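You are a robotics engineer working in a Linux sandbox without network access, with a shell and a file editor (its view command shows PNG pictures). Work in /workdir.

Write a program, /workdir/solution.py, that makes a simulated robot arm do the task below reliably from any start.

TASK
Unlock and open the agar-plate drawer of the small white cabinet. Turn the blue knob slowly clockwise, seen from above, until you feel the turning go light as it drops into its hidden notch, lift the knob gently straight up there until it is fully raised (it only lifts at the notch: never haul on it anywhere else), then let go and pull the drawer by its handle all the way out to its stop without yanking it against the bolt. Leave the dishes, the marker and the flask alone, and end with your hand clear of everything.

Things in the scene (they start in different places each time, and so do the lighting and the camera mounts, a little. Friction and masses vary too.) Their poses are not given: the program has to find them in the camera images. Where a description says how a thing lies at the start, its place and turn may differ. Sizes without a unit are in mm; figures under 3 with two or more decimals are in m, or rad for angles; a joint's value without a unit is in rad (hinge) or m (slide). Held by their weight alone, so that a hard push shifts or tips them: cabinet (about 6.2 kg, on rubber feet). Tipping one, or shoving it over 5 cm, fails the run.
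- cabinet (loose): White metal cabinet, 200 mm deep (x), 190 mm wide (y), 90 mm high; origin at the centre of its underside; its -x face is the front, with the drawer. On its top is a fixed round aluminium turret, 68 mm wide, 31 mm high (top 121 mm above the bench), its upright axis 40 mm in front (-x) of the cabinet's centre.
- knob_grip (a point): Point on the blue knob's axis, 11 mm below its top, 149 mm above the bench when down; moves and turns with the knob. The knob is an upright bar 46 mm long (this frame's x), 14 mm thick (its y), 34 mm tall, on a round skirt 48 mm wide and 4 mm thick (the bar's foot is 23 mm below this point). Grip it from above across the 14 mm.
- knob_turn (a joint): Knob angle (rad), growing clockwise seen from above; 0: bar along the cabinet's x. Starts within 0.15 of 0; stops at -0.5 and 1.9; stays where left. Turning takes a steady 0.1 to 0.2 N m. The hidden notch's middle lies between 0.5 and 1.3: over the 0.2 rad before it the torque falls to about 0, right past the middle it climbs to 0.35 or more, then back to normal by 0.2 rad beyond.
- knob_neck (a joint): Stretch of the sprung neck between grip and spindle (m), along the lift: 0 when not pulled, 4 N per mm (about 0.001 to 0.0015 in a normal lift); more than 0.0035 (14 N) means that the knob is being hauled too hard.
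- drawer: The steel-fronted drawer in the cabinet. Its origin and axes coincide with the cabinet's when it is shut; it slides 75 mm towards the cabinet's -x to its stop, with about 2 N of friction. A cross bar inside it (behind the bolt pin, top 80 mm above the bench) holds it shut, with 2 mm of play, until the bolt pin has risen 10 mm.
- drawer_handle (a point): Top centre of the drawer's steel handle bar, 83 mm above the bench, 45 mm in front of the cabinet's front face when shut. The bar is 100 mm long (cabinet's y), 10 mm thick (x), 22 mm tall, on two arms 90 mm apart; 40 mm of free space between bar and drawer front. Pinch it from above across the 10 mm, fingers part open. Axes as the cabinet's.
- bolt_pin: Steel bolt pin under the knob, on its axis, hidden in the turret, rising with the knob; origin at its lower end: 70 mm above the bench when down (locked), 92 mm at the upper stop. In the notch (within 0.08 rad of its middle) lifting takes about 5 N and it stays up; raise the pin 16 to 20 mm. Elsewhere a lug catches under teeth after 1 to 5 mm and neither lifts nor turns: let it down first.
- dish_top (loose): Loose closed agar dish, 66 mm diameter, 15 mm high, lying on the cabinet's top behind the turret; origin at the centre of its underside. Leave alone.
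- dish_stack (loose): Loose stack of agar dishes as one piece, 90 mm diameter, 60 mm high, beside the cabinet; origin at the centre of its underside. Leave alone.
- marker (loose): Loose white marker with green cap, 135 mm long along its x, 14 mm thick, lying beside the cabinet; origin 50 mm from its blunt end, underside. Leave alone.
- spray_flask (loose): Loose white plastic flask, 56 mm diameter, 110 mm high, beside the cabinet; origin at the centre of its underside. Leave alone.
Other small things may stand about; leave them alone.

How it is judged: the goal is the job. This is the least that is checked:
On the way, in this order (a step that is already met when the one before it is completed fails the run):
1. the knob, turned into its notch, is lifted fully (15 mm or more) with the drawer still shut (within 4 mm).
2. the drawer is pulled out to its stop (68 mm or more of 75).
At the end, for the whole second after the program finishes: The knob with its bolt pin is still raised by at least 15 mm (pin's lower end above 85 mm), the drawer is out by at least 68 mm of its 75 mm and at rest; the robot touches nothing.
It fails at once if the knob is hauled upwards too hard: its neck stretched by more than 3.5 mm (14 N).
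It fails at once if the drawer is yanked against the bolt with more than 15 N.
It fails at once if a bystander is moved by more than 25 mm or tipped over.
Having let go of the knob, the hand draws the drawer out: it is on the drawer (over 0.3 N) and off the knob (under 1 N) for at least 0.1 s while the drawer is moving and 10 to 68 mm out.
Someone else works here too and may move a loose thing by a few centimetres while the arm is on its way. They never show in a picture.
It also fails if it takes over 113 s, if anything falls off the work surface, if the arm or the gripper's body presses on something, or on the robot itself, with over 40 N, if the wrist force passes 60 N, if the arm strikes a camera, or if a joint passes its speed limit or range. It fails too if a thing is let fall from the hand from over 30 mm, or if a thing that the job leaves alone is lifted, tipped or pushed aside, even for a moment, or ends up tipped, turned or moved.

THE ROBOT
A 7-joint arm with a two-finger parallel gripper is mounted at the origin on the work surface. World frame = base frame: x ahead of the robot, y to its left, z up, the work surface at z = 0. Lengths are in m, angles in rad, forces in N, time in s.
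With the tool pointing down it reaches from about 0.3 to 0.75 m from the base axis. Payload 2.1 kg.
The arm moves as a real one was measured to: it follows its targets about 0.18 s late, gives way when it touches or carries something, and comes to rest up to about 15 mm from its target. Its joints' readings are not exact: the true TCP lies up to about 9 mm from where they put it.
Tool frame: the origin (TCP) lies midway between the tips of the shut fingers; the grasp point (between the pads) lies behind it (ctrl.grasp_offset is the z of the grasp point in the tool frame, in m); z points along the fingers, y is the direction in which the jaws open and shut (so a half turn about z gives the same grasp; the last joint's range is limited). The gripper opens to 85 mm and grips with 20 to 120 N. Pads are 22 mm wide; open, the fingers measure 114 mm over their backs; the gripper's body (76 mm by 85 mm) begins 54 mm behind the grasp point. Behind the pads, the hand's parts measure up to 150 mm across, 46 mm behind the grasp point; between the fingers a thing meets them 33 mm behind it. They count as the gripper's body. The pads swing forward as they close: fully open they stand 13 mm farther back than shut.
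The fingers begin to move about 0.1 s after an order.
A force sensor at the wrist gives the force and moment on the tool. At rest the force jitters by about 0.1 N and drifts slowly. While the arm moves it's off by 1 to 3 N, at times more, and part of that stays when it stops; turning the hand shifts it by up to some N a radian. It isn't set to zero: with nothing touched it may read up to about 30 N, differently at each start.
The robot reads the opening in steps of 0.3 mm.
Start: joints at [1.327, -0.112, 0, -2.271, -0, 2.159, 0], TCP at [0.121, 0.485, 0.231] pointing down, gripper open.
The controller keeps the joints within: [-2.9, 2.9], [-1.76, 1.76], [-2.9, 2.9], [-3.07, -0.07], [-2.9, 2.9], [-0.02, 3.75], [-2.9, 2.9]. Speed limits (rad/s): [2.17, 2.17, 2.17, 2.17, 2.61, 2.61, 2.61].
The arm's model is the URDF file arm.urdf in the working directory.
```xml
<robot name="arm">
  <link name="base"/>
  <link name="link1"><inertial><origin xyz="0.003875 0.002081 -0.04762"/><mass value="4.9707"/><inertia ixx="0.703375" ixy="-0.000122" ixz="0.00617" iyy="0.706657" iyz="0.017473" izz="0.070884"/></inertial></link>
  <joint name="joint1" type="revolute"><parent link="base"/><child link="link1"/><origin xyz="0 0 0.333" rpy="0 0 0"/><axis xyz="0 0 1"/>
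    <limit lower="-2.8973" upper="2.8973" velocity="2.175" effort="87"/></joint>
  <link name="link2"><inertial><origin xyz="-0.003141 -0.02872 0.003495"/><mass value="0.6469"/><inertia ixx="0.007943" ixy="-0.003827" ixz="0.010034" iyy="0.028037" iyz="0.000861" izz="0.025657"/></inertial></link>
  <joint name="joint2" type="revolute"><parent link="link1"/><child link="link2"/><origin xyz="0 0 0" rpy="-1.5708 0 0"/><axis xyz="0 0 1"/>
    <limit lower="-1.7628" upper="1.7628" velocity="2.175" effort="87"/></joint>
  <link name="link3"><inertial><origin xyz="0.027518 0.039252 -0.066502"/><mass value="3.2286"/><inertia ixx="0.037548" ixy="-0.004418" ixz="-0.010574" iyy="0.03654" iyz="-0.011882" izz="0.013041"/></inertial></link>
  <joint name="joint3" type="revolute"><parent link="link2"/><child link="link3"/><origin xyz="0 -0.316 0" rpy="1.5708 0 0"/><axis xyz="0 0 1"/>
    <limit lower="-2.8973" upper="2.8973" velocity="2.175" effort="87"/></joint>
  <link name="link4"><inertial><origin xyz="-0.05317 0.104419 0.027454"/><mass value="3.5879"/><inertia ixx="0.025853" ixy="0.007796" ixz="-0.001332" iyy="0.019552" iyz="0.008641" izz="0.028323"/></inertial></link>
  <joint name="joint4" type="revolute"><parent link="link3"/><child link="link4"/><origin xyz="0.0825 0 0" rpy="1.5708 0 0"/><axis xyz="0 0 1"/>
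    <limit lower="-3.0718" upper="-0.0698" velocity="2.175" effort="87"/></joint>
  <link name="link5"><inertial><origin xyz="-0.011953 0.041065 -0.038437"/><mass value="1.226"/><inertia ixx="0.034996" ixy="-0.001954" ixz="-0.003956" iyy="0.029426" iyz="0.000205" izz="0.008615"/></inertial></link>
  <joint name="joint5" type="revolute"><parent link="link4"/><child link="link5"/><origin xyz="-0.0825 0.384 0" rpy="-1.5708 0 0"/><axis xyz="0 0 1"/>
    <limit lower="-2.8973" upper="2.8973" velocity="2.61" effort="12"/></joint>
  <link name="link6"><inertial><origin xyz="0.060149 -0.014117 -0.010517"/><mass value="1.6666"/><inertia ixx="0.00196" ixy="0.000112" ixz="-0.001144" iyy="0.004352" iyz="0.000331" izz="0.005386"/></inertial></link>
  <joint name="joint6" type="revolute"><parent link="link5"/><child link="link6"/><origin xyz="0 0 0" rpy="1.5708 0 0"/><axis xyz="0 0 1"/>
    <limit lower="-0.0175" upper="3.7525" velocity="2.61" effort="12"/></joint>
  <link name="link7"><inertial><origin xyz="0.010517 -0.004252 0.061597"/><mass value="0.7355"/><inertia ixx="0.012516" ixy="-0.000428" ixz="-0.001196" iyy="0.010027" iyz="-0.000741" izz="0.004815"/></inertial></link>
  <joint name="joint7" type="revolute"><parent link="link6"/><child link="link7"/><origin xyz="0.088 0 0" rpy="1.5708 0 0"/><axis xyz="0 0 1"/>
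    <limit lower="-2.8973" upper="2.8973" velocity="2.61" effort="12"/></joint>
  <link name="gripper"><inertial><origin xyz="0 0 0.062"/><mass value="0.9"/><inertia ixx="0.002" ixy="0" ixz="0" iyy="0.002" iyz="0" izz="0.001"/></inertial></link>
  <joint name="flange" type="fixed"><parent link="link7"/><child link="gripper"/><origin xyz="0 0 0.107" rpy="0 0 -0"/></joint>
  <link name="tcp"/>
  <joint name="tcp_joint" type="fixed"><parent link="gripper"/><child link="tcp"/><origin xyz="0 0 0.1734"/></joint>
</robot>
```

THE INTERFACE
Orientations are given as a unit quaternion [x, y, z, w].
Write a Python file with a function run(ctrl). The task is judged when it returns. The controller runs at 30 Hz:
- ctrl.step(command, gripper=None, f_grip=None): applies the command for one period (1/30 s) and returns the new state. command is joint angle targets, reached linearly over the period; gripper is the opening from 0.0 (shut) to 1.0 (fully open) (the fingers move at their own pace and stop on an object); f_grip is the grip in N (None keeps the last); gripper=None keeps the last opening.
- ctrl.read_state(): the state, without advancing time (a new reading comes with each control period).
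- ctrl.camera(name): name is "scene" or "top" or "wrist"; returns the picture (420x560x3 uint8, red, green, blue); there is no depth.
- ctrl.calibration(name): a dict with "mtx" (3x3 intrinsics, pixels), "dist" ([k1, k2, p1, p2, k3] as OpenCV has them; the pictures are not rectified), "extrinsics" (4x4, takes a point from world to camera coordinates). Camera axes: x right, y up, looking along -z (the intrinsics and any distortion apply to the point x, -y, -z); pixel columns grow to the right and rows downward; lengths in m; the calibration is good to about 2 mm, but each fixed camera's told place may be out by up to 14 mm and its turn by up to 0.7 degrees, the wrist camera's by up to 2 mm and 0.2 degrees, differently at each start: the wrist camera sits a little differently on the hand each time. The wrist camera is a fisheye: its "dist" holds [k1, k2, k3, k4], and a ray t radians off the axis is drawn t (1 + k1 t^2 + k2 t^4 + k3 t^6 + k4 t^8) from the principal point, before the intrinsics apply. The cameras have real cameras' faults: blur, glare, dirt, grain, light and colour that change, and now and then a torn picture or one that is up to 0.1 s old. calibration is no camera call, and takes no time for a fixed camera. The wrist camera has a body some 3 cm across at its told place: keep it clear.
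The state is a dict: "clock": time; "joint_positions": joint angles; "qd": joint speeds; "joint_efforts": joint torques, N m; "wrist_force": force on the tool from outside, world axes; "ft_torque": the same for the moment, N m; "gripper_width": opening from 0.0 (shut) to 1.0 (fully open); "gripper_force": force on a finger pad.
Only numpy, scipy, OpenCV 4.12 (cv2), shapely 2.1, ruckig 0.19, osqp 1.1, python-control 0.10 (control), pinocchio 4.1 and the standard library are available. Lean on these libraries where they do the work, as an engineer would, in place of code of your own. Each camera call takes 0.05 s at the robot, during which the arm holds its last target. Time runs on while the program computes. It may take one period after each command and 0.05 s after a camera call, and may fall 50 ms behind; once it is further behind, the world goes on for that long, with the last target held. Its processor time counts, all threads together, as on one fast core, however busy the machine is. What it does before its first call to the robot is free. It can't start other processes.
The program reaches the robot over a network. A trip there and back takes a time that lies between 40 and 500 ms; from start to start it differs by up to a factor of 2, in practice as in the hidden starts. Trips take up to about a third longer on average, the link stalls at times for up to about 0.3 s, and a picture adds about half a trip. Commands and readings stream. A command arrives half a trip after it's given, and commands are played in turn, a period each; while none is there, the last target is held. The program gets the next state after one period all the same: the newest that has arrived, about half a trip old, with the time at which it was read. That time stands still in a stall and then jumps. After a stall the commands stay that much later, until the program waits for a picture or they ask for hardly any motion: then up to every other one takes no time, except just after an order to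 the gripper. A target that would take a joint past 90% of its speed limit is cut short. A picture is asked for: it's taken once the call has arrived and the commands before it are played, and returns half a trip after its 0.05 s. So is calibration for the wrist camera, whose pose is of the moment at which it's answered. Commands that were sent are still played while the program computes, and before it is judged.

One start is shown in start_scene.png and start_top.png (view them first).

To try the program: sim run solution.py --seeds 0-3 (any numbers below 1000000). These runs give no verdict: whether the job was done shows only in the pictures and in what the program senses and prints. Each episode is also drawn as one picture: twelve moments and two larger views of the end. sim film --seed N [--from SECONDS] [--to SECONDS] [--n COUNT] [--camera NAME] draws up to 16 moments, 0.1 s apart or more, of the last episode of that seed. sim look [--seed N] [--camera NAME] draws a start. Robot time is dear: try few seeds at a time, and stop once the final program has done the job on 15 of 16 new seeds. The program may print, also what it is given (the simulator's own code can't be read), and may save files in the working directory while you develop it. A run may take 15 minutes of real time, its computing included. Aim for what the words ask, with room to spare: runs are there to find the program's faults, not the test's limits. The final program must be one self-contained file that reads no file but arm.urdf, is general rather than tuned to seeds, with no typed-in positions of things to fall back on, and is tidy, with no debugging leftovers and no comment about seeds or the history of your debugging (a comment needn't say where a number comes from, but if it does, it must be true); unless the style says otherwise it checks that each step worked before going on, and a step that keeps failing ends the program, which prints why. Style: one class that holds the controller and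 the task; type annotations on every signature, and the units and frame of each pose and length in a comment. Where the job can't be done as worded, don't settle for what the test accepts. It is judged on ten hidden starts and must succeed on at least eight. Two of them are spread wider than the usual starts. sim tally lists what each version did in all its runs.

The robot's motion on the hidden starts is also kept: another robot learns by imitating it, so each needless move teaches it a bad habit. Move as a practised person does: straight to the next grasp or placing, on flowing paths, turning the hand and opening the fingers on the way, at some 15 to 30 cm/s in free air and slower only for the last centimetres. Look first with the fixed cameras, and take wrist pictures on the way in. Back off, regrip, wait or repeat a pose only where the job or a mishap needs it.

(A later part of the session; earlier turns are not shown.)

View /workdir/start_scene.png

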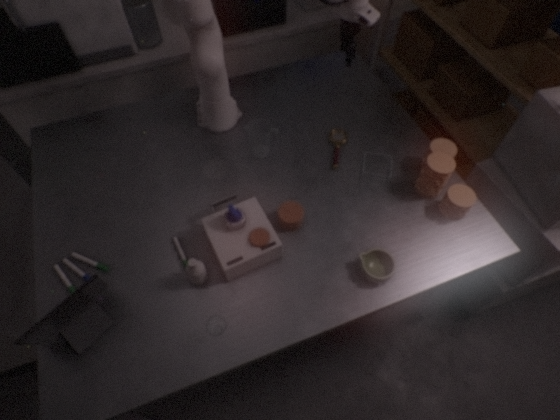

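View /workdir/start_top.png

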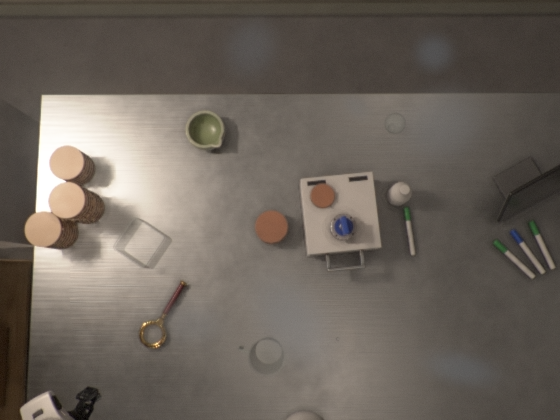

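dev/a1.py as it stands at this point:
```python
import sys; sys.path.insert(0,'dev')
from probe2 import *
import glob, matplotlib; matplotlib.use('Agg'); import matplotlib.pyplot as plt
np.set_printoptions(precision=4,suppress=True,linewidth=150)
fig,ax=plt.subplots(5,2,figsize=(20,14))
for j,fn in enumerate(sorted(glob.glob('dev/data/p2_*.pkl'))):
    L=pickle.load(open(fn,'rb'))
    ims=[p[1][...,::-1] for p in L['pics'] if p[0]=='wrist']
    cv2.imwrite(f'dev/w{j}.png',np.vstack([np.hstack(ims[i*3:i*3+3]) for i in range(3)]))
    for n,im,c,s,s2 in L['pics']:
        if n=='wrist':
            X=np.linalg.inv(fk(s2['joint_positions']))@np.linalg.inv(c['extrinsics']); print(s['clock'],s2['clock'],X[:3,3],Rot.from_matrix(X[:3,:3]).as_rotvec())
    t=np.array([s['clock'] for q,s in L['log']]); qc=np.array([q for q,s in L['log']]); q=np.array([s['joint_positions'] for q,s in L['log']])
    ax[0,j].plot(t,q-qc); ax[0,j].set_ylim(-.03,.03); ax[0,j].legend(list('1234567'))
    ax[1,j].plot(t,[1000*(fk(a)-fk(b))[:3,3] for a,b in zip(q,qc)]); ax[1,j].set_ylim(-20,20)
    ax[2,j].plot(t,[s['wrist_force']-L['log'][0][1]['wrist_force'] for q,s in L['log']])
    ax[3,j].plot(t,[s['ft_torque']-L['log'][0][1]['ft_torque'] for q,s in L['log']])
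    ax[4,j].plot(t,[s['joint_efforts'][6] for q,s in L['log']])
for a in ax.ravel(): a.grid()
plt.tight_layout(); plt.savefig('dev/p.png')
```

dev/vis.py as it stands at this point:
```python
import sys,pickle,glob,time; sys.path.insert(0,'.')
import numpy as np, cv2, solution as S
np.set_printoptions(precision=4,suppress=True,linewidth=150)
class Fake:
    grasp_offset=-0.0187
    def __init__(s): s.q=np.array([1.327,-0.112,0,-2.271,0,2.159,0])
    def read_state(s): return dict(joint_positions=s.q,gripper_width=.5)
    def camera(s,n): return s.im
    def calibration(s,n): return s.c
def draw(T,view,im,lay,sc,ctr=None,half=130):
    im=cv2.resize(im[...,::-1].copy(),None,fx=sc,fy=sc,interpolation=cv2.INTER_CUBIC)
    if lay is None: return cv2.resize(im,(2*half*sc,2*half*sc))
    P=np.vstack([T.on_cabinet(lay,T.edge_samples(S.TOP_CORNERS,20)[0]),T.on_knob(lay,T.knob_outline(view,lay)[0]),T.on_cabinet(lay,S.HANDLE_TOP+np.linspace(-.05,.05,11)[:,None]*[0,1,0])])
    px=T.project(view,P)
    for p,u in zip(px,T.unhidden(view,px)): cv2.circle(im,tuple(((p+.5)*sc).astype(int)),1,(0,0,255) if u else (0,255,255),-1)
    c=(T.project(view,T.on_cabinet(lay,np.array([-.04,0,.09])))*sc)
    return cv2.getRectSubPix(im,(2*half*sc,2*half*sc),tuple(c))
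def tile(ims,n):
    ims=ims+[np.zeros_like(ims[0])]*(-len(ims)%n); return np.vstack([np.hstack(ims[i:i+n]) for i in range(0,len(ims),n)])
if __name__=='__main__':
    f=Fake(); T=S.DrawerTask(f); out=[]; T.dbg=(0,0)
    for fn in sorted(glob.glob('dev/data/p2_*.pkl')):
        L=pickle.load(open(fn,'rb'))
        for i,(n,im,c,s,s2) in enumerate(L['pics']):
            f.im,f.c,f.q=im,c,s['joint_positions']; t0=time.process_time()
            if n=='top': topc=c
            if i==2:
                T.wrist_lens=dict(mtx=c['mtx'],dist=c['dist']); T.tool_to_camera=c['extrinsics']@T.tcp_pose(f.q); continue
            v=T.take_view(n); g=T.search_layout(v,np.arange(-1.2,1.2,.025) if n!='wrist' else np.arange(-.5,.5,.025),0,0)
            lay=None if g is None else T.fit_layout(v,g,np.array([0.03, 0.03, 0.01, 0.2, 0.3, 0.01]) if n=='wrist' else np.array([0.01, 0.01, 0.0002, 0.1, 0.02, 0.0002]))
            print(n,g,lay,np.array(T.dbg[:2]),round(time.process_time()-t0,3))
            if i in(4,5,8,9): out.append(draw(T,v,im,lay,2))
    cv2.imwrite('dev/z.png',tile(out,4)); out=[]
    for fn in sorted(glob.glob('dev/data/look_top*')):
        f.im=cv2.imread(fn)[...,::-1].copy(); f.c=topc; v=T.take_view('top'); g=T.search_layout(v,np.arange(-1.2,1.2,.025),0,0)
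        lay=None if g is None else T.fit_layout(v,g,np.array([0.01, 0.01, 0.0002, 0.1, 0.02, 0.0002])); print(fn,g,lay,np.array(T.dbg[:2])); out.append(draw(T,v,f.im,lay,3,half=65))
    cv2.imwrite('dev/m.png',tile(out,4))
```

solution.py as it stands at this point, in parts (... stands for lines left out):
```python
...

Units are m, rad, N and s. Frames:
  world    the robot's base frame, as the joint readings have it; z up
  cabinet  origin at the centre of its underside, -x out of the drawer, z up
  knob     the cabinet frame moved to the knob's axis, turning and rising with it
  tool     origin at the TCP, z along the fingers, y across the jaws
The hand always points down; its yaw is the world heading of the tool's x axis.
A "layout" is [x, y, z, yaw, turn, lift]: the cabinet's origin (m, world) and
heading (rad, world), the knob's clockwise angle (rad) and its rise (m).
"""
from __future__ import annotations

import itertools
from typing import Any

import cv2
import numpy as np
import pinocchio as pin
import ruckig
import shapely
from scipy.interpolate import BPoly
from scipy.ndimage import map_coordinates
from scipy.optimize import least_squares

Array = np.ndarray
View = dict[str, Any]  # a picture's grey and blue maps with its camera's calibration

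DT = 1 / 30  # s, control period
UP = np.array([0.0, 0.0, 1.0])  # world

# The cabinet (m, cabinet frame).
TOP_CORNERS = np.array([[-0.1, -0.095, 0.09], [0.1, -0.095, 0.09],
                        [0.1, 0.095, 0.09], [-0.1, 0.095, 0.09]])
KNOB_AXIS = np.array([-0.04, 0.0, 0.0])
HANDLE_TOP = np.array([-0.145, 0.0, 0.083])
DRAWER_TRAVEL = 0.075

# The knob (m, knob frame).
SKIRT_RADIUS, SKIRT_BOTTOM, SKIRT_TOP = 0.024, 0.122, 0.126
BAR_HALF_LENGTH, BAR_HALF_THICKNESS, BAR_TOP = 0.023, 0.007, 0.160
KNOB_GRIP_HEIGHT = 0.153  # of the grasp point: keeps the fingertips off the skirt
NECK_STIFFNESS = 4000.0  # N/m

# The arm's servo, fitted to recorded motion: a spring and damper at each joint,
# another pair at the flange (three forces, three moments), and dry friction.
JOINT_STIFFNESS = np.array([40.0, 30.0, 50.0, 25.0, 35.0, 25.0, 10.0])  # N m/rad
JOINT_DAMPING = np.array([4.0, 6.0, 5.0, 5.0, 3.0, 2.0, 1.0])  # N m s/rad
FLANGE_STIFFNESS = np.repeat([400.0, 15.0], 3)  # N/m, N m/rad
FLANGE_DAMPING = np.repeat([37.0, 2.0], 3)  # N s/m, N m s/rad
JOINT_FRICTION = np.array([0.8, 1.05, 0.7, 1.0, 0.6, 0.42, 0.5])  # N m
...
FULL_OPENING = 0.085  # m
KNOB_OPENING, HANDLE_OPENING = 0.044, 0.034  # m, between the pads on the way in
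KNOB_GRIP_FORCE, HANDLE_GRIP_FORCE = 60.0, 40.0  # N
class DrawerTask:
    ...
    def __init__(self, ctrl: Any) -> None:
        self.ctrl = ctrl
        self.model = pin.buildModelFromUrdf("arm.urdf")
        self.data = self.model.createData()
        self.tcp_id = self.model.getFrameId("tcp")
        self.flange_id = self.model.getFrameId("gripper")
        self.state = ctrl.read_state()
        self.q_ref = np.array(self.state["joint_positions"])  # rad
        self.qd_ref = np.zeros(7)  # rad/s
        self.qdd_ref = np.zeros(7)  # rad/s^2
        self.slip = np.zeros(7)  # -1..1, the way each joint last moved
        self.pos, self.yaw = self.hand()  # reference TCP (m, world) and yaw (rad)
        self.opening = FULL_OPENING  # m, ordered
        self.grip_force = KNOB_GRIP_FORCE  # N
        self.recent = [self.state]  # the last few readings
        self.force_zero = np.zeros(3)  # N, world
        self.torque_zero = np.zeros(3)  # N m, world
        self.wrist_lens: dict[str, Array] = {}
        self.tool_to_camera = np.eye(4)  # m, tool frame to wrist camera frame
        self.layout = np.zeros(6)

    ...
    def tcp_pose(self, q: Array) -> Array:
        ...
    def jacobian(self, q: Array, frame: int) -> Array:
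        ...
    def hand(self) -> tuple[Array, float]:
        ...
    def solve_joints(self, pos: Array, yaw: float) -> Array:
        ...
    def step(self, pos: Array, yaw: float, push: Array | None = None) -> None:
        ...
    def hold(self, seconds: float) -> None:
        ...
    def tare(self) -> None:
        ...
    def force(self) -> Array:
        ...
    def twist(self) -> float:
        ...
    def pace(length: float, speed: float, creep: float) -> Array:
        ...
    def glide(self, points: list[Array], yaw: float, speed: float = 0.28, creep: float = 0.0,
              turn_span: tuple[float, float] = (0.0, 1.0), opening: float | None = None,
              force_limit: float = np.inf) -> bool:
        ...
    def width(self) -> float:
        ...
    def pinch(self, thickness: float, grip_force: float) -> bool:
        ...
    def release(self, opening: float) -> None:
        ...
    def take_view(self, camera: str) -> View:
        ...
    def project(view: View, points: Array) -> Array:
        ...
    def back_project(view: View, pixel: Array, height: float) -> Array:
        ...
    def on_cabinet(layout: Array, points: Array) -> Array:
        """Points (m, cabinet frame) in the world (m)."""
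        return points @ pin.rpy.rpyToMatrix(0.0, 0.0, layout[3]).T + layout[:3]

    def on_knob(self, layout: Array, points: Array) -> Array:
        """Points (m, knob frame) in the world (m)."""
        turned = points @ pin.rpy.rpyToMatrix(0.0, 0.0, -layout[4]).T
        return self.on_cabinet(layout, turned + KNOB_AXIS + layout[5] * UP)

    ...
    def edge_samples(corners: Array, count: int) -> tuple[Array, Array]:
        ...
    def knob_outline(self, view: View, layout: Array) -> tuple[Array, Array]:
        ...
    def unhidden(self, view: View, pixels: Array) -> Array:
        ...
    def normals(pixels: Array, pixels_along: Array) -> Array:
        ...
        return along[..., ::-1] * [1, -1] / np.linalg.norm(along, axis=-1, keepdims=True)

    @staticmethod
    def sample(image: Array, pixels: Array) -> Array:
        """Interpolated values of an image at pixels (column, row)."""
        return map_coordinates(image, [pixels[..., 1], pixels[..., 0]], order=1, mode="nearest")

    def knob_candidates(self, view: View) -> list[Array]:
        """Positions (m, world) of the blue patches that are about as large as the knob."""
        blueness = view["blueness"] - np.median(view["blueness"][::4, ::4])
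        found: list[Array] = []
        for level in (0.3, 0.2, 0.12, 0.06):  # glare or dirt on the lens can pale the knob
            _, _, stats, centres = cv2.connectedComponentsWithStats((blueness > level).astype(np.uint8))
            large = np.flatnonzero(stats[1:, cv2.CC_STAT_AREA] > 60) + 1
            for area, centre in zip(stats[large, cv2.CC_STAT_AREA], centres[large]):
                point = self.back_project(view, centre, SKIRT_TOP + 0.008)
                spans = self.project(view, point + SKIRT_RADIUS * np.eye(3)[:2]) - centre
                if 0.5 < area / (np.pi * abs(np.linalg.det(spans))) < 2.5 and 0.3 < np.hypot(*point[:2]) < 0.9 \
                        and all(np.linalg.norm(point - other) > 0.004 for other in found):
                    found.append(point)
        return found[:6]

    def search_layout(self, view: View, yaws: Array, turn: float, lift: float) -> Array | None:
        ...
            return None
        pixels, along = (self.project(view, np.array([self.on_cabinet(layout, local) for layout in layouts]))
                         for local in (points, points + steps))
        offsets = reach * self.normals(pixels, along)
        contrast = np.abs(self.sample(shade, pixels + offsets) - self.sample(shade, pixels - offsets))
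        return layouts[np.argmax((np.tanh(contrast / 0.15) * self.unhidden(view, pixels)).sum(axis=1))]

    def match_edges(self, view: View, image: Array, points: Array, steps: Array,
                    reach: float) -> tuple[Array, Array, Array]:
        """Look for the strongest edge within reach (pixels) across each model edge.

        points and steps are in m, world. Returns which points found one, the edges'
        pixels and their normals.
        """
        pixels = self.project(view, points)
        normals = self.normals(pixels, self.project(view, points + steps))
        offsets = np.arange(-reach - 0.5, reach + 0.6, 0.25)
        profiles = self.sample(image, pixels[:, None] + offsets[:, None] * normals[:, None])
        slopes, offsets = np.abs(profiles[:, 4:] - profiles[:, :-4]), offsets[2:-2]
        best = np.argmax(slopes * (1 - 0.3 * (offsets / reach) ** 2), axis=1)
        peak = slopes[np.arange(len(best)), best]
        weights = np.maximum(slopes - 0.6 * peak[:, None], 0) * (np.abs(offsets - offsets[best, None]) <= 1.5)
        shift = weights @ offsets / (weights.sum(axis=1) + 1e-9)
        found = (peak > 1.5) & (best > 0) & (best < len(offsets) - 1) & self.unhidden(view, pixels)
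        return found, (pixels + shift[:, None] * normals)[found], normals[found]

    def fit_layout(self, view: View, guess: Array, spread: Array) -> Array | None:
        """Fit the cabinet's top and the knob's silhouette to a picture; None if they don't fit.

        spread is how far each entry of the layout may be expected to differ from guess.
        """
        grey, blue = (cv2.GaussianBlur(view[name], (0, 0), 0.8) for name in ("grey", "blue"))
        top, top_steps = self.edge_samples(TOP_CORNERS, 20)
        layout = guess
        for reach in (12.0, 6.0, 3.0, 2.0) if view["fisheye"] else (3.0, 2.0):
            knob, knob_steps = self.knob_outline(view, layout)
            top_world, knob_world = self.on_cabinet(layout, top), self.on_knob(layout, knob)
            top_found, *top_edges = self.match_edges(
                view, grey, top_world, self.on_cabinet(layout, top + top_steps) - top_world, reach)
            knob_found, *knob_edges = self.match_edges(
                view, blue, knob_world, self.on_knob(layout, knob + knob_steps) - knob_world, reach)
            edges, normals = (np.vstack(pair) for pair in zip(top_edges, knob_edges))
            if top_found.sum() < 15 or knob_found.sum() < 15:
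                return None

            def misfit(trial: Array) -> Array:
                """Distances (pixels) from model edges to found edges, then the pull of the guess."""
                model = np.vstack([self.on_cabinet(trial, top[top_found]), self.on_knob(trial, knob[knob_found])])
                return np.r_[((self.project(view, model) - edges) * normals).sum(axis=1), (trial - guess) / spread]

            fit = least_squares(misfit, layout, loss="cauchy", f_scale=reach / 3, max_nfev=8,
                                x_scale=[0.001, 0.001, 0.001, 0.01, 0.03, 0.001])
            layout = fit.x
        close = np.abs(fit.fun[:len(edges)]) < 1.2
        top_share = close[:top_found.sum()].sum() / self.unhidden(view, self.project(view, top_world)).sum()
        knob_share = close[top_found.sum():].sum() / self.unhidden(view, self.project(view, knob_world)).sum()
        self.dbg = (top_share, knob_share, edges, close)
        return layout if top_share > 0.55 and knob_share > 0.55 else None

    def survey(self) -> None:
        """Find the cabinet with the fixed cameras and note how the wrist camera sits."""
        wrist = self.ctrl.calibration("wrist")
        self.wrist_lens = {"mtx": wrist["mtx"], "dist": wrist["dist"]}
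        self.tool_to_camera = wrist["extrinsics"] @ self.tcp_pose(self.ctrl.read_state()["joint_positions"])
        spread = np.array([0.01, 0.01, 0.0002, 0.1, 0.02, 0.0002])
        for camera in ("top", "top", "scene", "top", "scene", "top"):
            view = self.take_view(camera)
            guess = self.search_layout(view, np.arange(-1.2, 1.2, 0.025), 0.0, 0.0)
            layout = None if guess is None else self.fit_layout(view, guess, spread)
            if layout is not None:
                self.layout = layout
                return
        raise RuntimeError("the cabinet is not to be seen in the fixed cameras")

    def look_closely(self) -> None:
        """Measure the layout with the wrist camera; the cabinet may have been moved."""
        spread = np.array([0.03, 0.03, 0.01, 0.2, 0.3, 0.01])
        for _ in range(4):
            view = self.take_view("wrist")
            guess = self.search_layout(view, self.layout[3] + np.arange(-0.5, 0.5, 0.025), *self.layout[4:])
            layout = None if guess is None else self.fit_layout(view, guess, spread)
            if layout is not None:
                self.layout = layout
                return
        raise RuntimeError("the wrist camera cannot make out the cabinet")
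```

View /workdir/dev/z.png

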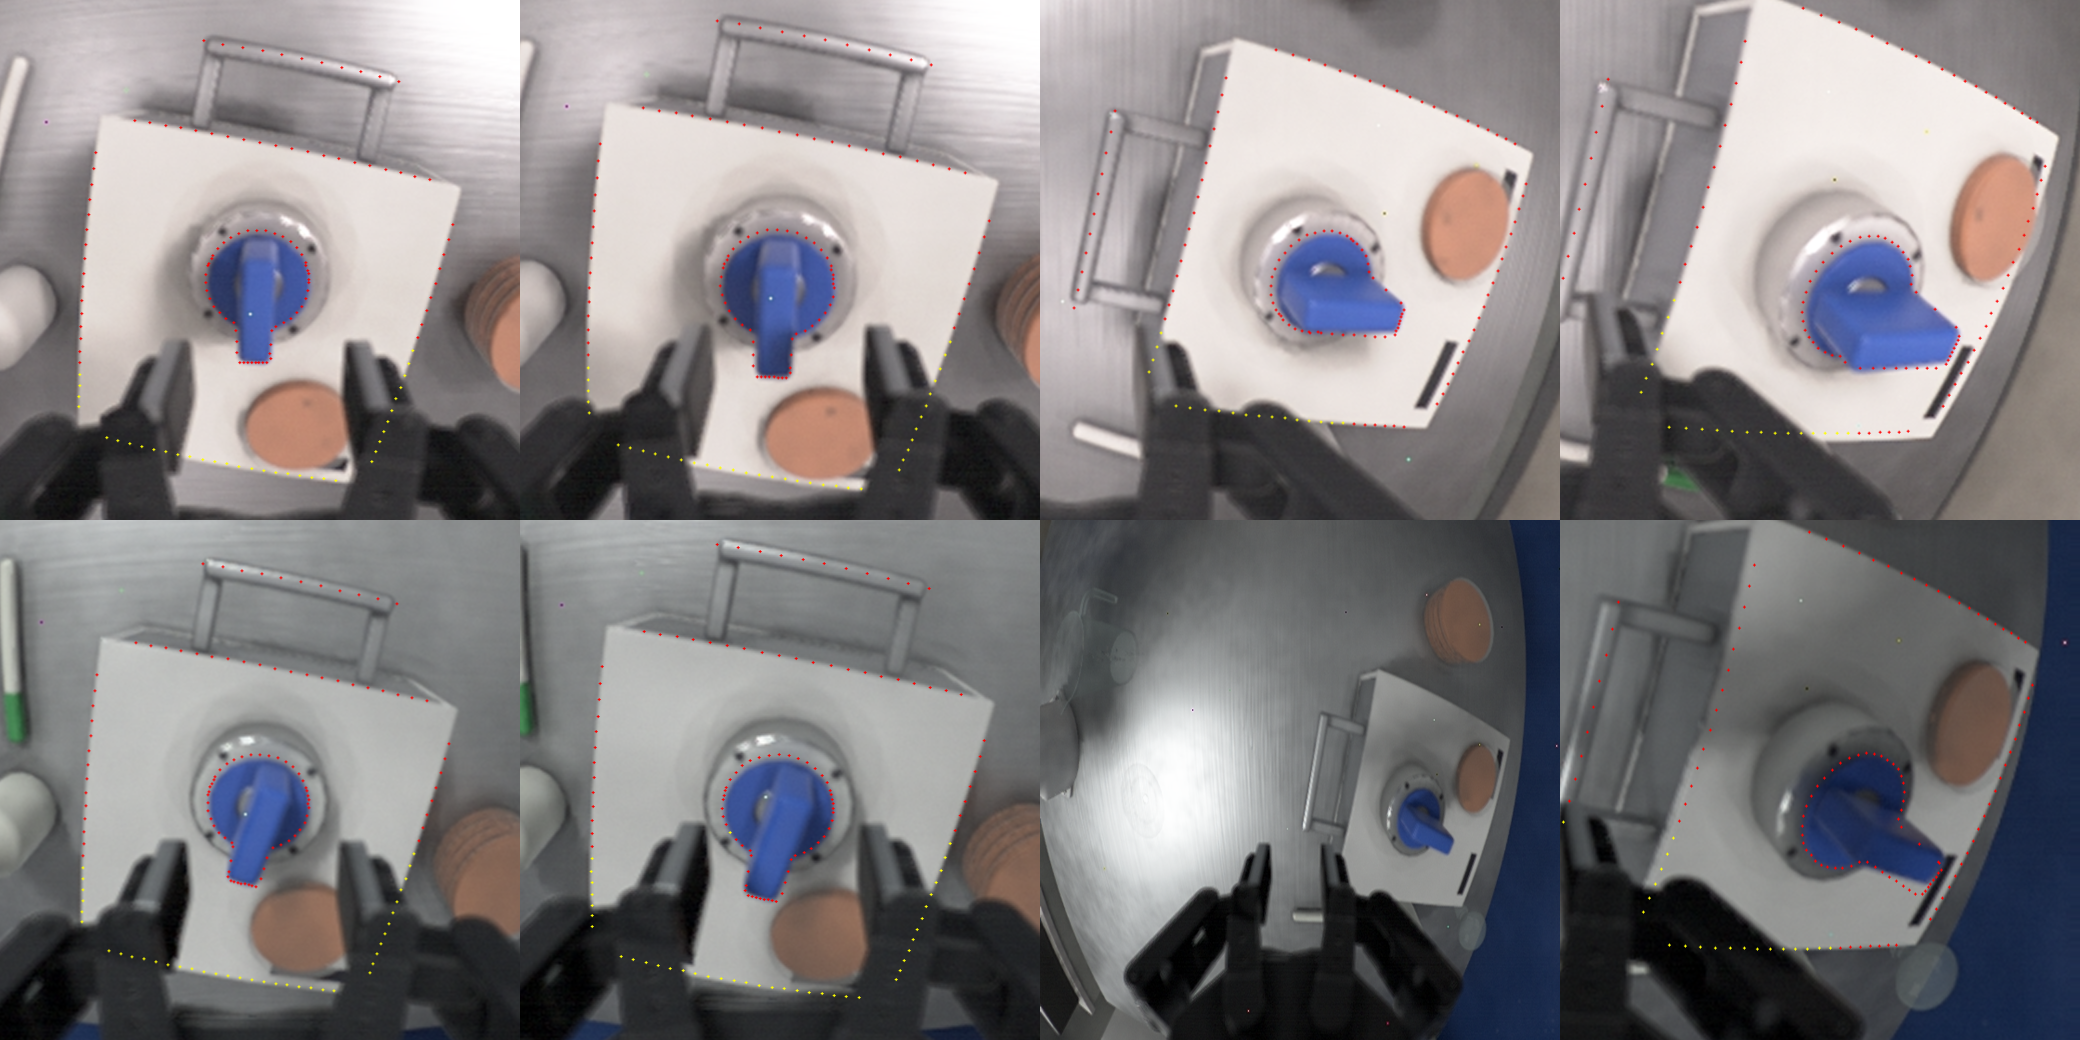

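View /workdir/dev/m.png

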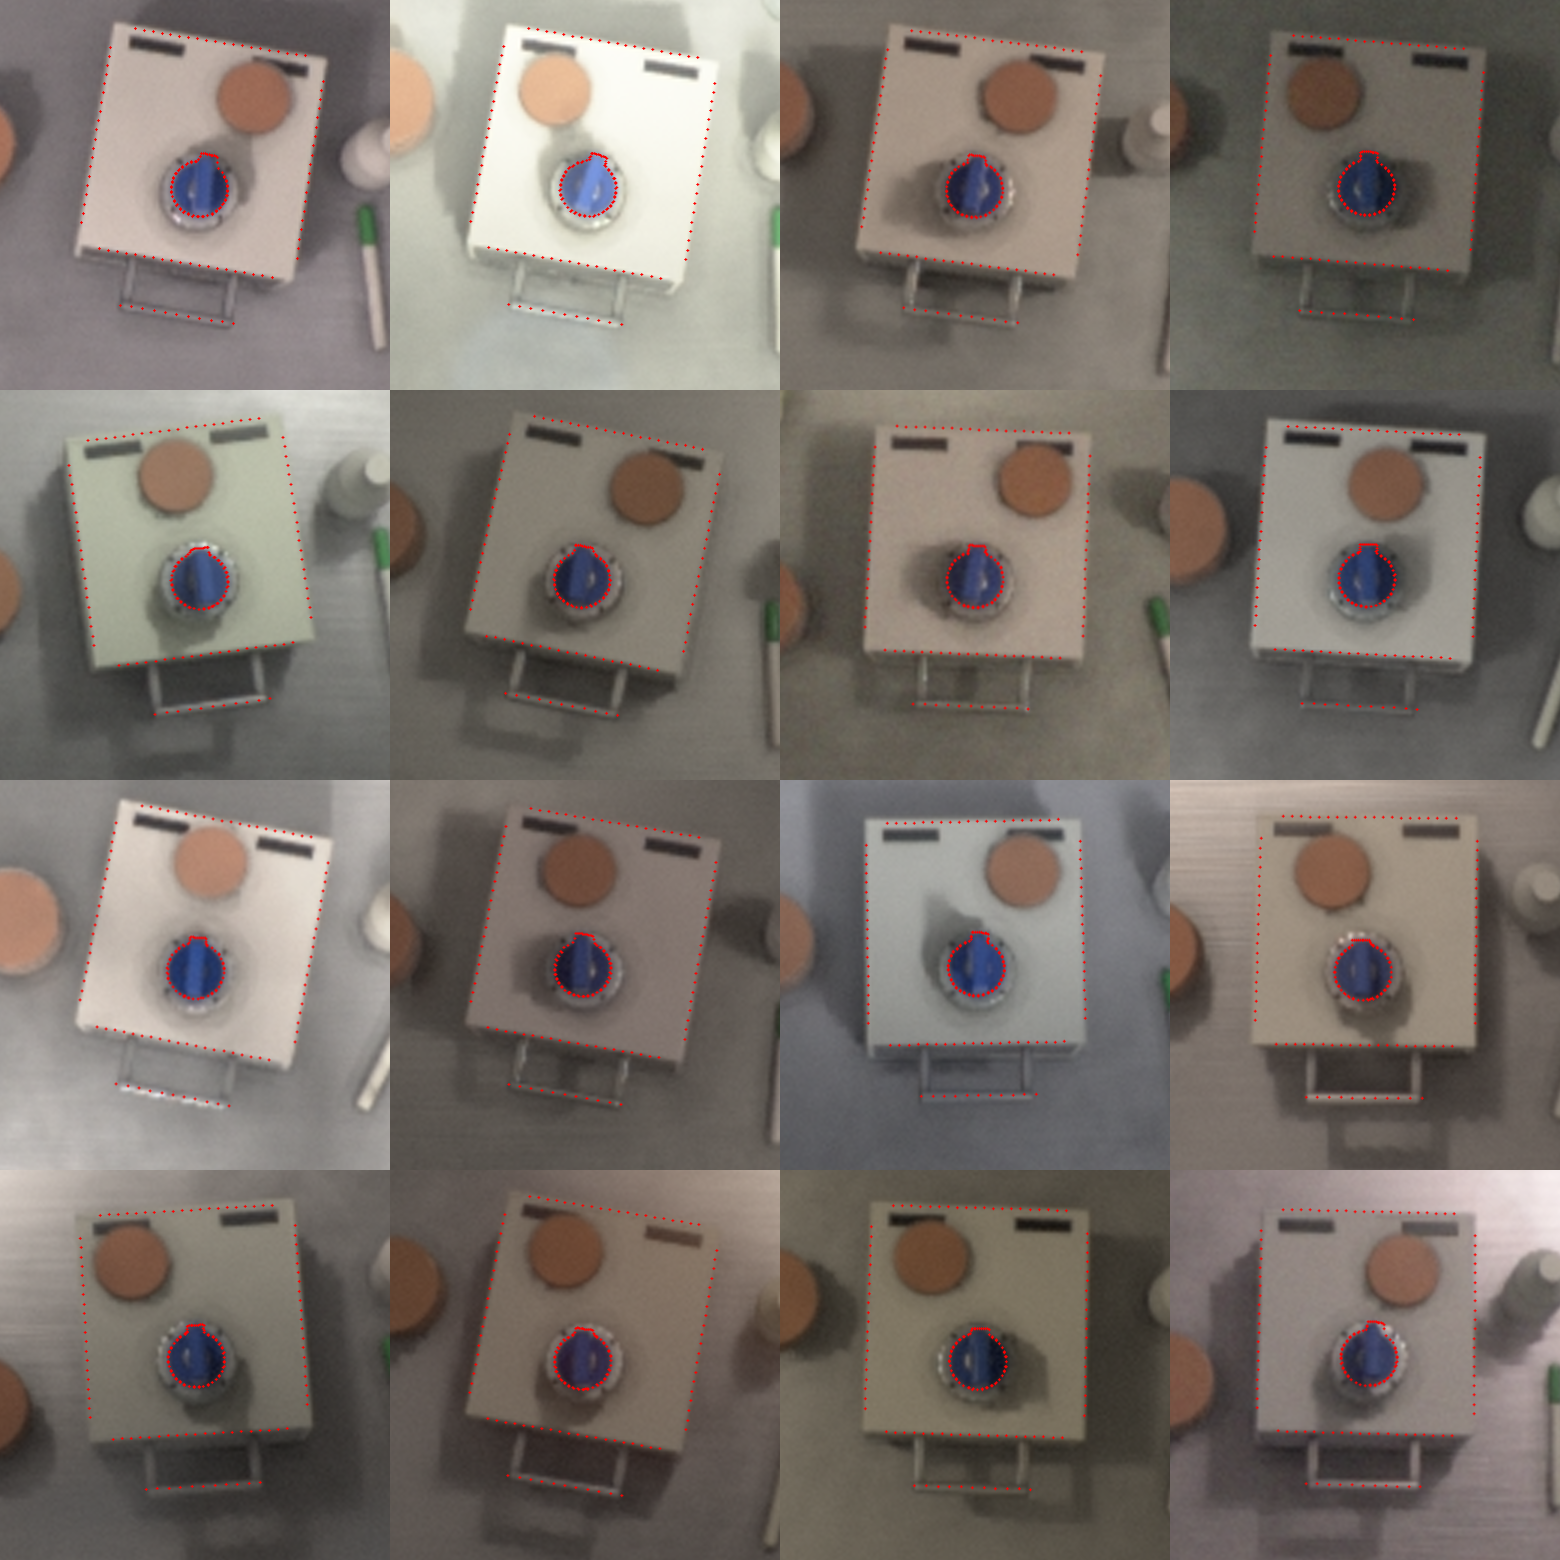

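```bash
cd /workdir; cat > dev/ba.py <<'E'
import sys; sys.path.insert(0,'dev')
from vis import *
from scipy.optimize import least_squares
import pinocchio as pin
f=Fake(); T=S.DrawerTask(f)
for gam in (1,2.2):
  for fn,l0 in zip(sorted(glob.glob('dev/data/p2_*.pkl')),([.67,.0529,.01,-.187,-.19,-.003],[.6933,-.0702,.0085,-.183,.04,-.003])):
    L=pickle.load(open(fn,'rb')); V=[]
    c=L['pics'][2][2]; T.wrist_lens=dict(mtx=c['mtx'],dist=c['dist']); T.tool_to_camera=c['extrinsics']@T.tcp_pose(L['pics'][2][3]['joint_positions'])
    for n,im,c,s,s2 in L['pics'][3:]:
        f.im=im; f.q=s['joint_positions']; v=T.take_view('wrist'); v['q']=f.q
        lin=(im/255.)**gam*255; v['grey']=cv2.GaussianBlur(lin.mean(2),(0,0),.7); v['blue']=cv2.GaussianBlur(lin[...,2]-lin[...,:2].mean(2),(0,0),.7); V.append(v)
    # x: layout6, dims: front,back,halfw, skirtR, barL, barT, barTop, handeye3, dq7
    x=np.r_[l0,np.zeros(7+3+7)]
    def views(x):
        out=[]
        for v in V:
            H=np.eye(4); H[:3,3]=x[13:16]; out.append(dict(v,extrinsics=T.tool_to_camera@H@np.linalg.inv(T.tcp_pose(v['q']+x[16:]))))
        return out
    def top(x,P): return T.on_cabinet(x[:6],P+np.c_[np.where(P[:,0]<-.0995,-x[6],0)+np.where(P[:,0]>.0995,x[7],0),np.sign(P[:,1])*x[8]*(abs(P[:,1])>.0945),0*P[:,0]])
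    def kn(x,P):
        P=P.copy(); b=P[:,2]>.127; P[~b,:2]*=1+x[9]/.024; P[b,0]*=1+x[10]/.023; P[b,1]*=1+x[11]/.007; P[b,2]+=x[12]*(P[b,2]-.126)/.034; return T.on_knob(x[:6],P)
    tp,ts=T.edge_samples(S.TOP_CORNERS,25)
    for reach in (5,3,2,2):
        obs=[]
        for v in views(x):
            kp,ks=T.knob_outline(v,x[:6])
            a=T.match_edges(v,v['grey'],top(x,tp),T.on_cabinet(x,tp+ts)-T.on_cabinet(x,tp),reach); b=T.match_edges(v,v['blue'],kn(x,kp),T.on_knob(x,kp+ks)-T.on_knob(x,kp),reach)
            obs.append((tp[a[0]],kp[b[0]],np.vstack([a[1],b[1]]),np.vstack([a[2],b[2]])))
        def res(x):
            return np.concatenate([((T.project(v,np.vstack([top(x,o[0]),kn(x,o[1])]))-o[2])*o[3]).sum(1) for v,o in zip(views(x),obs)]+[x[13:16]/.002,x[16:]/.005,[x[5]/.0002]])
        r=least_squares(res,x,loss='soft_l1',f_scale=.5,x_scale=.001); x=r.x
    print(gam,'lay',x[:6],'dims mm',x[6:13]*1e3,'he',x[13:16]*1e3,'dq',x[16:],'mad',np.median(abs(r.fun)), 'tcp err',(T.tcp_pose(V[1]['q']+x[16:])-T.tcp_pose(V[1]['q']))[:3,3])
E
python dev/ba.py
```

```text
1 lay [ 0.6648  0.0626 -0.0022 -0.1887 -0.1401  0.0008] dims mm [ 0.9332  0.0071  0.8105 -0.7754 -0.883  -0.9397 -1.8755] he [ 1.9039 -0.1636 -0.4021] dq [ 0.      0.0155  0.0051  0.0011  0.023  -0.0001 -0.0053] mad 0.12865140666838767 tcp err [-0.0024  0.0077 -0.0092]
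1 lay [ 0.6862 -0.0654 -0.0065 -0.1937  0.131   0.0008] dims mm [ 1.0652 -0.0335  0.7692 -0.6932 -0.8441 -1.0123 -1.5908] he [ 2.6108 -0.6502 -0.3077] dq [ 0.      0.0161 -0.0003 -0.0041  0.0201 -0.001  -0.0014] mad 0.11937000240429359 tcp err [-0.0036  0.0042 -0.0122]
2.2 lay [ 0.6652  0.0627 -0.0018 -0.1881 -0.1423  0.001 ] dims mm [ 0.7067  0.0593  0.5663 -0.3357 -0.6054 -0.764  -1.6381] he [ 1.7987  0.0124 -0.6588] dq [-0.      0.0148  0.0052  0.0012  0.0225  0.0002 -0.0056] mad 0.11760745217710789 tcp err [-0.0022  0.0076 -0.0087]
2.2 lay [ 0.6867 -0.0677 -0.0055 -0.1971  0.1363  0.0008] dims mm [ 1.0098 -0.2213  0.5842 -0.3758 -0.5854 -0.611  -1.1593] he [ 2.5291 -0.6723 -0.2328] dq [ 0.      0.0147 -0.0027 -0.0041  0.0193 -0.0004  0.0005] mad 0.11782674152256209 tcp err [-0.0034  0.0025 -0.0113]
```

```bash
cd /workdir; python - <<'E'
s=open('solution.py').read()
def rep(a,b):
    global s
    assert s.count(a)==1,a
    s=s.replace(a,b)
rep('''A "layout" is [x, y, z, yaw, turn, lift]: the cabinet's origin (m, world) and
heading (rad, world), the knob's clockwise angle (rad) and its rise (m).
''','''A "layout" is [x, y, z, roll, pitch, yaw, turn, lift]: the cabinet's origin (m, world)
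and attitude (rad, world), the knob's clockwise angle (rad) and its rise (m). Its z, roll
and pitch take up the error of the joint readings.
''')
rep('''# The cabinet (m, cabinet frame).
TOP_CORNERS = np.array([[-0.1, -0.095, 0.09], [0.1, -0.095, 0.09],
                        [0.1, 0.095, 0.09], [-0.1, 0.095, 0.09]])
''','''YAW, TURN, LIFT = 5, 6, 7  # places in a layout

# Outlines as pictures show them: blur and rounded edges shift them by about 1 mm.
TOP_CORNERS = np.array([[-0.101, -0.0957, 0.09], [0.1, -0.0957, 0.09],
                        [0.1, 0.0957, 0.09], [-0.101, 0.0957, 0.09]])  # m, cabinet frame
SKIRT_RADIUS, SKIRT_BOTTOM, SKIRT_TOP = 0.0233, 0.1225, 0.126  # m, knob frame
BAR_HALF_LENGTH, BAR_HALF_THICKNESS, BAR_TOP = 0.0222, 0.0061, 0.159  # m, knob frame

# The cabinet (m, cabinet frame).
''')
rep('''SKIRT_RADIUS, SKIRT_BOTTOM, SKIRT_TOP = 0.024, 0.122, 0.126
BAR_HALF_LENGTH, BAR_HALF_THICKNESS, BAR_TOP = 0.023, 0.007, 0.160
''','')
rep("self.layout = np.zeros(6)","self.layout = np.zeros(8)")
rep("pin.rpy.rpyToMatrix(0.0, 0.0, layout[3]).T","pin.rpy.rpyToMatrix(*layout[3:6]).T")
rep("-layout[4]).T","-layout[TURN]).T"); rep("layout[5] * UP","layout[LIFT] * UP")
a=s.index('    def knob_candidates'); b=s.index('    def match_edges')
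s=s[:a]+'''    def knob_candidates(self, view: View, height: float) -> list[Array]:
        """Positions (m, world) of the knob-sized blue patches, taken to lie at height (m, world)."""
        blueness = view["blueness"] - np.median(view["blueness"][::4, ::4])
        found: list[Array] = []
        for level in (0.3, 0.2, 0.12, 0.06):  # glare or dirt on the lens can pale the knob
            _, _, stats, centres = cv2.connectedComponentsWithStats((blueness > level).astype(np.uint8))
            large = np.flatnonzero(stats[1:, cv2.CC_STAT_AREA] > 60) + 1
            for area, centre in zip(stats[large, cv2.CC_STAT_AREA], centres[large]):
                point = self.back_project(view, centre, height)
                spans = self.project(view, point + SKIRT_RADIUS * np.eye(3)[:2]) - centre
                knob_sized = 0.5 < area / (np.pi * abs(np.linalg.det(spans))) < 3.0
                if knob_sized and all(np.linalg.norm(point - other) > 0.004 for other in found):
                    found.append(point)
        return found

    def search_layout(self, view: View, prior: Array, knobs: list[Array], yaw_range: float) -> Array | None:
        """Shift prior onto each knob position (m, world) and turn it by up to yaw_range (rad).

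        Returns the layout with the most contrast along the edges of the cabinet's top.
        """
        layouts = []
        for knob, turn in itertools.product(knobs, np.arange(-yaw_range, yaw_range, 0.025)):
            layout = prior.copy()
            layout[YAW] += turn
            layout[:2] += (knob - self.on_cabinet(layout, KNOB_AXIS + SKIRT_TOP * UP))[:2]
            layouts.append(layout)
        if not layouts:
            return None
        points, steps = self.edge_samples(TOP_CORNERS, 10)
        blur = 2.5 if view["fisheye"] else 1.0  # pixels
        shade = cv2.GaussianBlur(np.log(view["grey"] + 10), (0, 0), blur)
        pixels, along = (self.project(view, np.array([self.on_cabinet(layout, local) for layout in layouts]))
                         for local in (points, points + steps))
        offsets = 1.5 * blur * self.normals(pixels, along)
        contrast = np.abs(self.sample(shade, pixels + offsets) - self.sample(shade, pixels - offsets))
        seen = self.unhidden(view, pixels)
        return layouts[np.argmax((np.tanh(contrast / 0.15) * seen).sum(axis=1) / (seen.sum(axis=1) + 3))]

'''+s[b:]
rep('''            fit = least_squares(misfit, layout, loss="cauchy", f_scale=reach / 3, max_nfev=8,
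                                x_scale=[0.001, 0.001, 0.001, 0.01, 0.03, 0.001])''','''            fit = least_squares(misfit, layout, loss="soft_l1", f_scale=reach / 6, x_scale="jac", max_nfev=8)''')
a=s.index('    def survey')
s=s[:a]+'''    def survey(self) -> None:
        """Find the cabinet with the fixed cameras and note how the wrist camera sits."""
        wrist = self.ctrl.calibration("wrist")
        self.wrist_lens = {"mtx": wrist["mtx"], "dist": wrist["dist"]}
        self.tool_to_camera = wrist["extrinsics"] @ self.tcp_pose(self.ctrl.read_state()["joint_positions"])
        spread = np.array([0.01, 0.01, 1e-4, 1e-4, 1e-4, 0.1, 0.002, 1e-4])
        for camera in ("top", "top", "scene", "top", "scene", "top"):
            view = self.take_view(camera)
            knobs = [knob for knob in self.knob_candidates(view, BLUE_HEIGHT) if 0.3 < np.hypot(*knob[:2]) < 0.85]
            guess = self.search_layout(view, np.zeros(8), knobs[:8], 1.2)
            layout = None if guess is None else self.fit_layout(view, guess, spread)
            if layout is not None:
                self.layout = layout
                return
        raise RuntimeError("the cabinet is not to be seen in the fixed cameras")

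    def look_closely(self, lift_spread: float) -> None:
        """Measure the layout with the wrist camera; the cabinet may have been moved.

        lift_spread (m) is how uncertain the knob's rise is.
        """
        spread = np.array([0.03, 0.03, 0.01, 0.01, 0.01, 0.2, 0.3, lift_spread])
        expected = self.on_knob(self.layout, BLUE_HEIGHT * UP)
        for _ in range(4):
            view = self.take_view("wrist")
            knobs = [knob for knob in self.knob_candidates(view, expected[2])
                     if np.linalg.norm(knob - expected) < 0.12]
            guess = self.search_layout(view, self.layout, knobs[:4], 0.5)
            layout = None if guess is None else self.fit_layout(view, guess, spread)
            if layout is not None:
                self.layout = layout
                return
        raise RuntimeError("the wrist camera cannot make out the cabinet")
'''
rep("\n# The cabinet (m, cabinet frame).","BLUE_HEIGHT = 0.137  # m, knob frame: the middle of the blue that a camera sees\n\n# The cabinet (m, cabinet frame).")
open('solution.py','w').write(s)
v=open('dev/vis.py').read()
v=v[:v.index("if __name__")]+'''
if __name__=='__main__':
    f=Fake(); T=S.DrawerTask(f); out=[]; T.dbg=(0,0)
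    for fn in sorted(glob.glob('dev/data/p2_*.pkl')):
        L=pickle.load(open(fn,'rb')); P=L['pics']
        f.calibration=lambda n: P[dict(top=0,scene=1,wrist=2)[n]][2]; f.q=P[2][3]['joint_positions']; f.im=P[0][1]; T.survey(); l0=T.layout.copy(); print('top',l0)
        for i,(n,im,c,s,s2) in enumerate(P):
            if i<3: continue
            f.im,f.q=im,s['joint_positions']
            for ls in (1e-4,.01):
                T.layout=l0.copy(); t0=time.process_time()
                try: T.look_closely(ls); lay=T.layout
                except RuntimeError: lay=None
                print(i,ls,None if lay is None else (T.on_knob(lay,.15*S.UP),T.on_cabinet(lay,S.HANDLE_TOP),lay[3:]),np.array(T.dbg[:2]),round(time.process_time()-t0,3))
            if i in(4,5,8,9): out.append(draw(T,T.take_view('wrist'),im,lay,2))
    cv2.imwrite('dev/z.png',tile(out,4)); out=[]
    f.q=P[2][3]['joint_positions']
    for fn in sorted(glob.glob('dev/data/look_top*')):
        f.im=cv2.imread(fn)[...,::-1].copy(); T.survey(); print(T.layout,np.array(T.dbg[:2]))
'''
open('dev/vis.py','w').write(v)
E
OMP_NUM_THREADS=1 python dev/vis.py | sed 's/array//g'
```

```text
top [ 0.673   0.0604  0.     -0.     -0.     -0.2014 -0.0001  0.    ]
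3 0.0001 (([0.6307, 0.0606, 0.1578]), ([0.529 , 0.0788, 0.0882]), ([-0.0158, -0.0251, -0.1876, -0.1523, -0.    ])) [1. 1.] 0.045
3 0.01 (([0.6308, 0.0606, 0.1575]), ([0.529 , 0.0788, 0.0886]), ([-0.0164, -0.0231, -0.1876, -0.1527, -0.0004])) [1. 1.] 0.046
4 0.0001 (([0.6305, 0.0615, 0.1579]), ([0.529 , 0.0796, 0.088 ]), ([-0.014 , -0.0279, -0.1855, -0.1646, -0.    ])) [1. 1.] 0.042
4 0.01 (([0.6307, 0.0615, 0.1575]), ([0.5289, 0.0797, 0.0886]), ([-0.0143, -0.0237, -0.1858, -0.1666, -0.0006])) [1. 1.] 0.041
5 0.0001 (([0.6301, 0.0624, 0.1578]), ([0.5289, 0.0803, 0.0875]), ([-0.0146, -0.032 , -0.1845, -0.1349, -0.    ])) [1. 1.] 0.039
5 0.01 (([0.6304, 0.0624, 0.1574]), ([0.5288, 0.0803, 0.0883]), ([-0.015 , -0.0266, -0.1846, -0.1368, -0.0007])) [1. 1.] 0.04
6 0.0001 (([0.6296, 0.0602, 0.1575]), ([0.5275, 0.0786, 0.0886]), ([-0.0128, -0.0182, -0.1861, -0.1134, -0.    ])) [1. 1.] 0.038
6 0.01 (([0.6296, 0.0604, 0.1579]), ([0.5274, 0.0785, 0.0886]), ([-0.0155, -0.0181, -0.1857, -0.1058,  0.0005])) [0.9623 1.    ] 0.038
7 0.0001 (([0.6296, 0.06  , 0.1575]), ([0.5274, 0.0783, 0.0887]), ([-0.0142, -0.0177, -0.1862, -0.1102, -0.    ])) [1. 1.] 0.04
7 0.01 (([0.6297, 0.0597, 0.1568]), ([0.5274, 0.0782, 0.0893]), ([-0.0106, -0.0151, -0.1859, -0.1091, -0.0011])) [1. 1.] 0.045
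8 0.0001 (([0.6291, 0.0619, 0.1579]), ([0.5268, 0.0802, 0.0892]), ([-0.0122, -0.0159, -0.1847, -0.1266, -0.    ])) [0.9355 1.    ] 0.038
8 0.01 (([0.6293, 0.0618, 0.1577]), ([0.5266, 0.0801, 0.0904]), ([-0.0123, -0.0115, -0.1839, -0.1277, -0.0009])) [0.9355 1.    ] 0.04
9 0.0001 (([0.6288, 0.0642, 0.158 ]), ([0.5264, 0.0822, 0.0894]), ([-0.0132, -0.0153, -0.1816, -0.123 ,  0.    ])) [0.9655 1.    ] 0.038
9 0.01 (([0.6288, 0.0642, 0.158 ]), ([0.5265, 0.0822, 0.089 ]), ([-0.0127, -0.017 , -0.182 , -0.1239,  0.0003])) [0.9655 1.    ] 0.037
10 0.0001 (([0.6281, 0.0637, 0.1582]), ([0.526 , 0.0818, 0.0892]), ([-0.0132, -0.0185, -0.1839, -0.137 ,  0.    ])) [0.9747 1.    ] 0.04
10 0.01 (([0.6282, 0.0638, 0.1584]), ([0.5262, 0.0818, 0.0885]), ([-0.0142, -0.0209, -0.1842, -0.1336,  0.0007])) [0.9747 1.    ] 0.04
top [ 0.6724 -0.0636  0.      0.     -0.     -0.1847  0.0001  0.    ]
3 0.0001 (([ 0.6544, -0.0632,  0.1564]), ([ 0.5522, -0.045 ,  0.0876]), ([-0.0143, -0.0171, -0.185 ,  0.1327,  0.    ])) [1. 1.] 0.042
3 0.01 (([ 0.6546, -0.0632,  0.1561]), ([ 0.5521, -0.045 ,  0.0881]), ([-0.0148, -0.0136, -0.1852,  0.1338, -0.0004])) [1. 1.] 0.042
4 0.0001 (([ 0.6544, -0.0623,  0.1565]), ([ 0.5523, -0.0442,  0.0875]), ([-0.0133, -0.0191, -0.1838,  0.1201, -0.    ])) [1. 1.] 0.042
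4 0.01 (([ 0.6546, -0.0623,  0.1562]), ([ 0.5522, -0.0442,  0.088 ]), ([-0.0135, -0.0159, -0.1839,  0.1192, -0.0004])) [1. 1.] 0.04
5 0.0001 (([ 0.6544, -0.0617,  0.1565]), ([ 0.5522, -0.0437,  0.0876]), ([-0.0131, -0.0178, -0.183 ,  0.114 , -0.    ])) [1. 1.] 0.04
5 0.01 (([ 0.6547, -0.0617,  0.156 ]), ([ 0.5521, -0.0436,  0.0884]), ([-0.0137, -0.0118, -0.1832,  0.1135, -0.0006])) [1. 1.] 0.039
6 0.0001 (([ 0.6533, -0.0644,  0.1566]), ([ 0.5511, -0.0465,  0.0877]), ([-0.0172, -0.0189, -0.1843,  0.0543,  0.    ])) [1.     0.9512] 0.043
6 0.01 (([ 0.653 , -0.064 ,  0.1574]), ([ 0.5511, -0.0464,  0.0867]), ([-0.0215, -0.0235, -0.1845,  0.0737,  0.0013])) [1.     0.9512] 0.044
7 0.0001 (([ 0.6532, -0.0647,  0.1566]), ([ 0.5511, -0.0467,  0.0874]), ([-0.0159, -0.0209, -0.1845,  0.1316,  0.    ])) [1. 1.] 0.045
7 0.01 (([ 0.653 , -0.0642,  0.1573]), ([ 0.5512, -0.0466,  0.0866]), ([-0.0208, -0.0243, -0.185 ,  0.1578,  0.0012])) [1. 1.] 0.045
8 0.0001 (([ 0.6525, -0.0632,  0.1571]), ([ 0.5503, -0.0455,  0.0881]), ([-0.0145, -0.0192, -0.1816,  0.1351,  0.    ])) [1. 1.] 0.04
8 0.01 (([ 0.6524, -0.0631,  0.1572]), ([ 0.5506, -0.0454,  0.0868]), ([-0.0154, -0.0241, -0.1825,  0.1395,  0.0009])) [1. 1.] 0.04
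9 0.0001 (([ 0.6526, -0.0609,  0.1572]), ([ 0.5503, -0.0433,  0.0883]), ([-0.0154, -0.0178, -0.1801,  0.1345,  0.    ])) [0.9167 1.    ] 0.04
9 0.01 (([ 0.6524, -0.0608,  0.1573]), ([ 0.5506, -0.0431,  0.0869]), ([-0.0147, -0.0233, -0.1815,  0.1347,  0.001 ])) [0.95 1.  ] 0.04
10 0.0001 (([ 0.6518, -0.0617,  0.1576]), ([ 0.5497, -0.0436,  0.0887]), ([-0.0126, -0.0181, -0.1842,  0.1375,  0.    ])) [0.8625 1.    ] 0.042
10 0.01 (([ 0.6514, -0.0615,  0.1583]), ([ 0.5498, -0.0434,  0.087 ]), ([-0.0144, -0.0256, -0.186 ,  0.1407,  0.0017])) [0.9625 1.    ] 0.039
[ 0.6689 -0.107   0.      0.     -0.     -0.168   0.     -0.    ] [1. 1.]
[ 0.6726 -0.0637 -0.      0.     -0.     -0.1839  0.0001  0.    ] [1.     0.9767]
[ 0.6395  0.0692  0.      0.     -0.     -0.1346 -0.     -0.    ] [0.8625 1.    ]
[ 0.7105 -0.0031  0.     -0.     -0.     -0.0892 -0.0001 -0.    ] [0.85 1.  ]
[ 0.5906 -0.0991 -0.      0.     -0.      0.1263  0.      0.    ] [0.775 1.   ]
[ 0.6366  0.1519 -0.      0.     -0.     -0.2    -0.     -0.    ] [0.8375 0.9759]
[ 0.6365  0.0473 -0.     -0.      0.     -0.0482  0.0001  0.    ] [0.85 1.  ]
[ 0.6632 -0.0068  0.     -0.     -0.     -0.0707 -0.     -0.    ] [0.875  0.9886]
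[ 0.6     0.0269  0.     -0.     -0.     -0.1975 -0.0001 -0.    ] [1.     0.9529]
[ 0.6723  0.1269  0.      0.     -0.     -0.1798 -0.     -0.    ] [0.875  0.9383]
[ 0.7013  0.0084  0.      0.     -0.      0.0147  0.0001 -0.    ] [0.9125 0.9773]
[ 0.5582  0.1216  0.      0.      0.     -0.0104  0.      0.    ] [0.725  0.9765]
[ 0.6488  0.0047  0.     -0.      0.      0.0589 -0.      0.    ] [0.7375 1.    ]
[ 0.585   0.1274 -0.      0.     -0.     -0.1759 -0.     -0.    ] [0.7375 1.    ]
[ 0.5829 -0.0427  0.      0.     -0.     -0.0389 -0.      0.    ] [0.9125 1.    ]
[ 0.7081 -0.086  -0.      0.     -0.     -0.0348  0.0001 -0.    ] [0.8625 1.    ]
```

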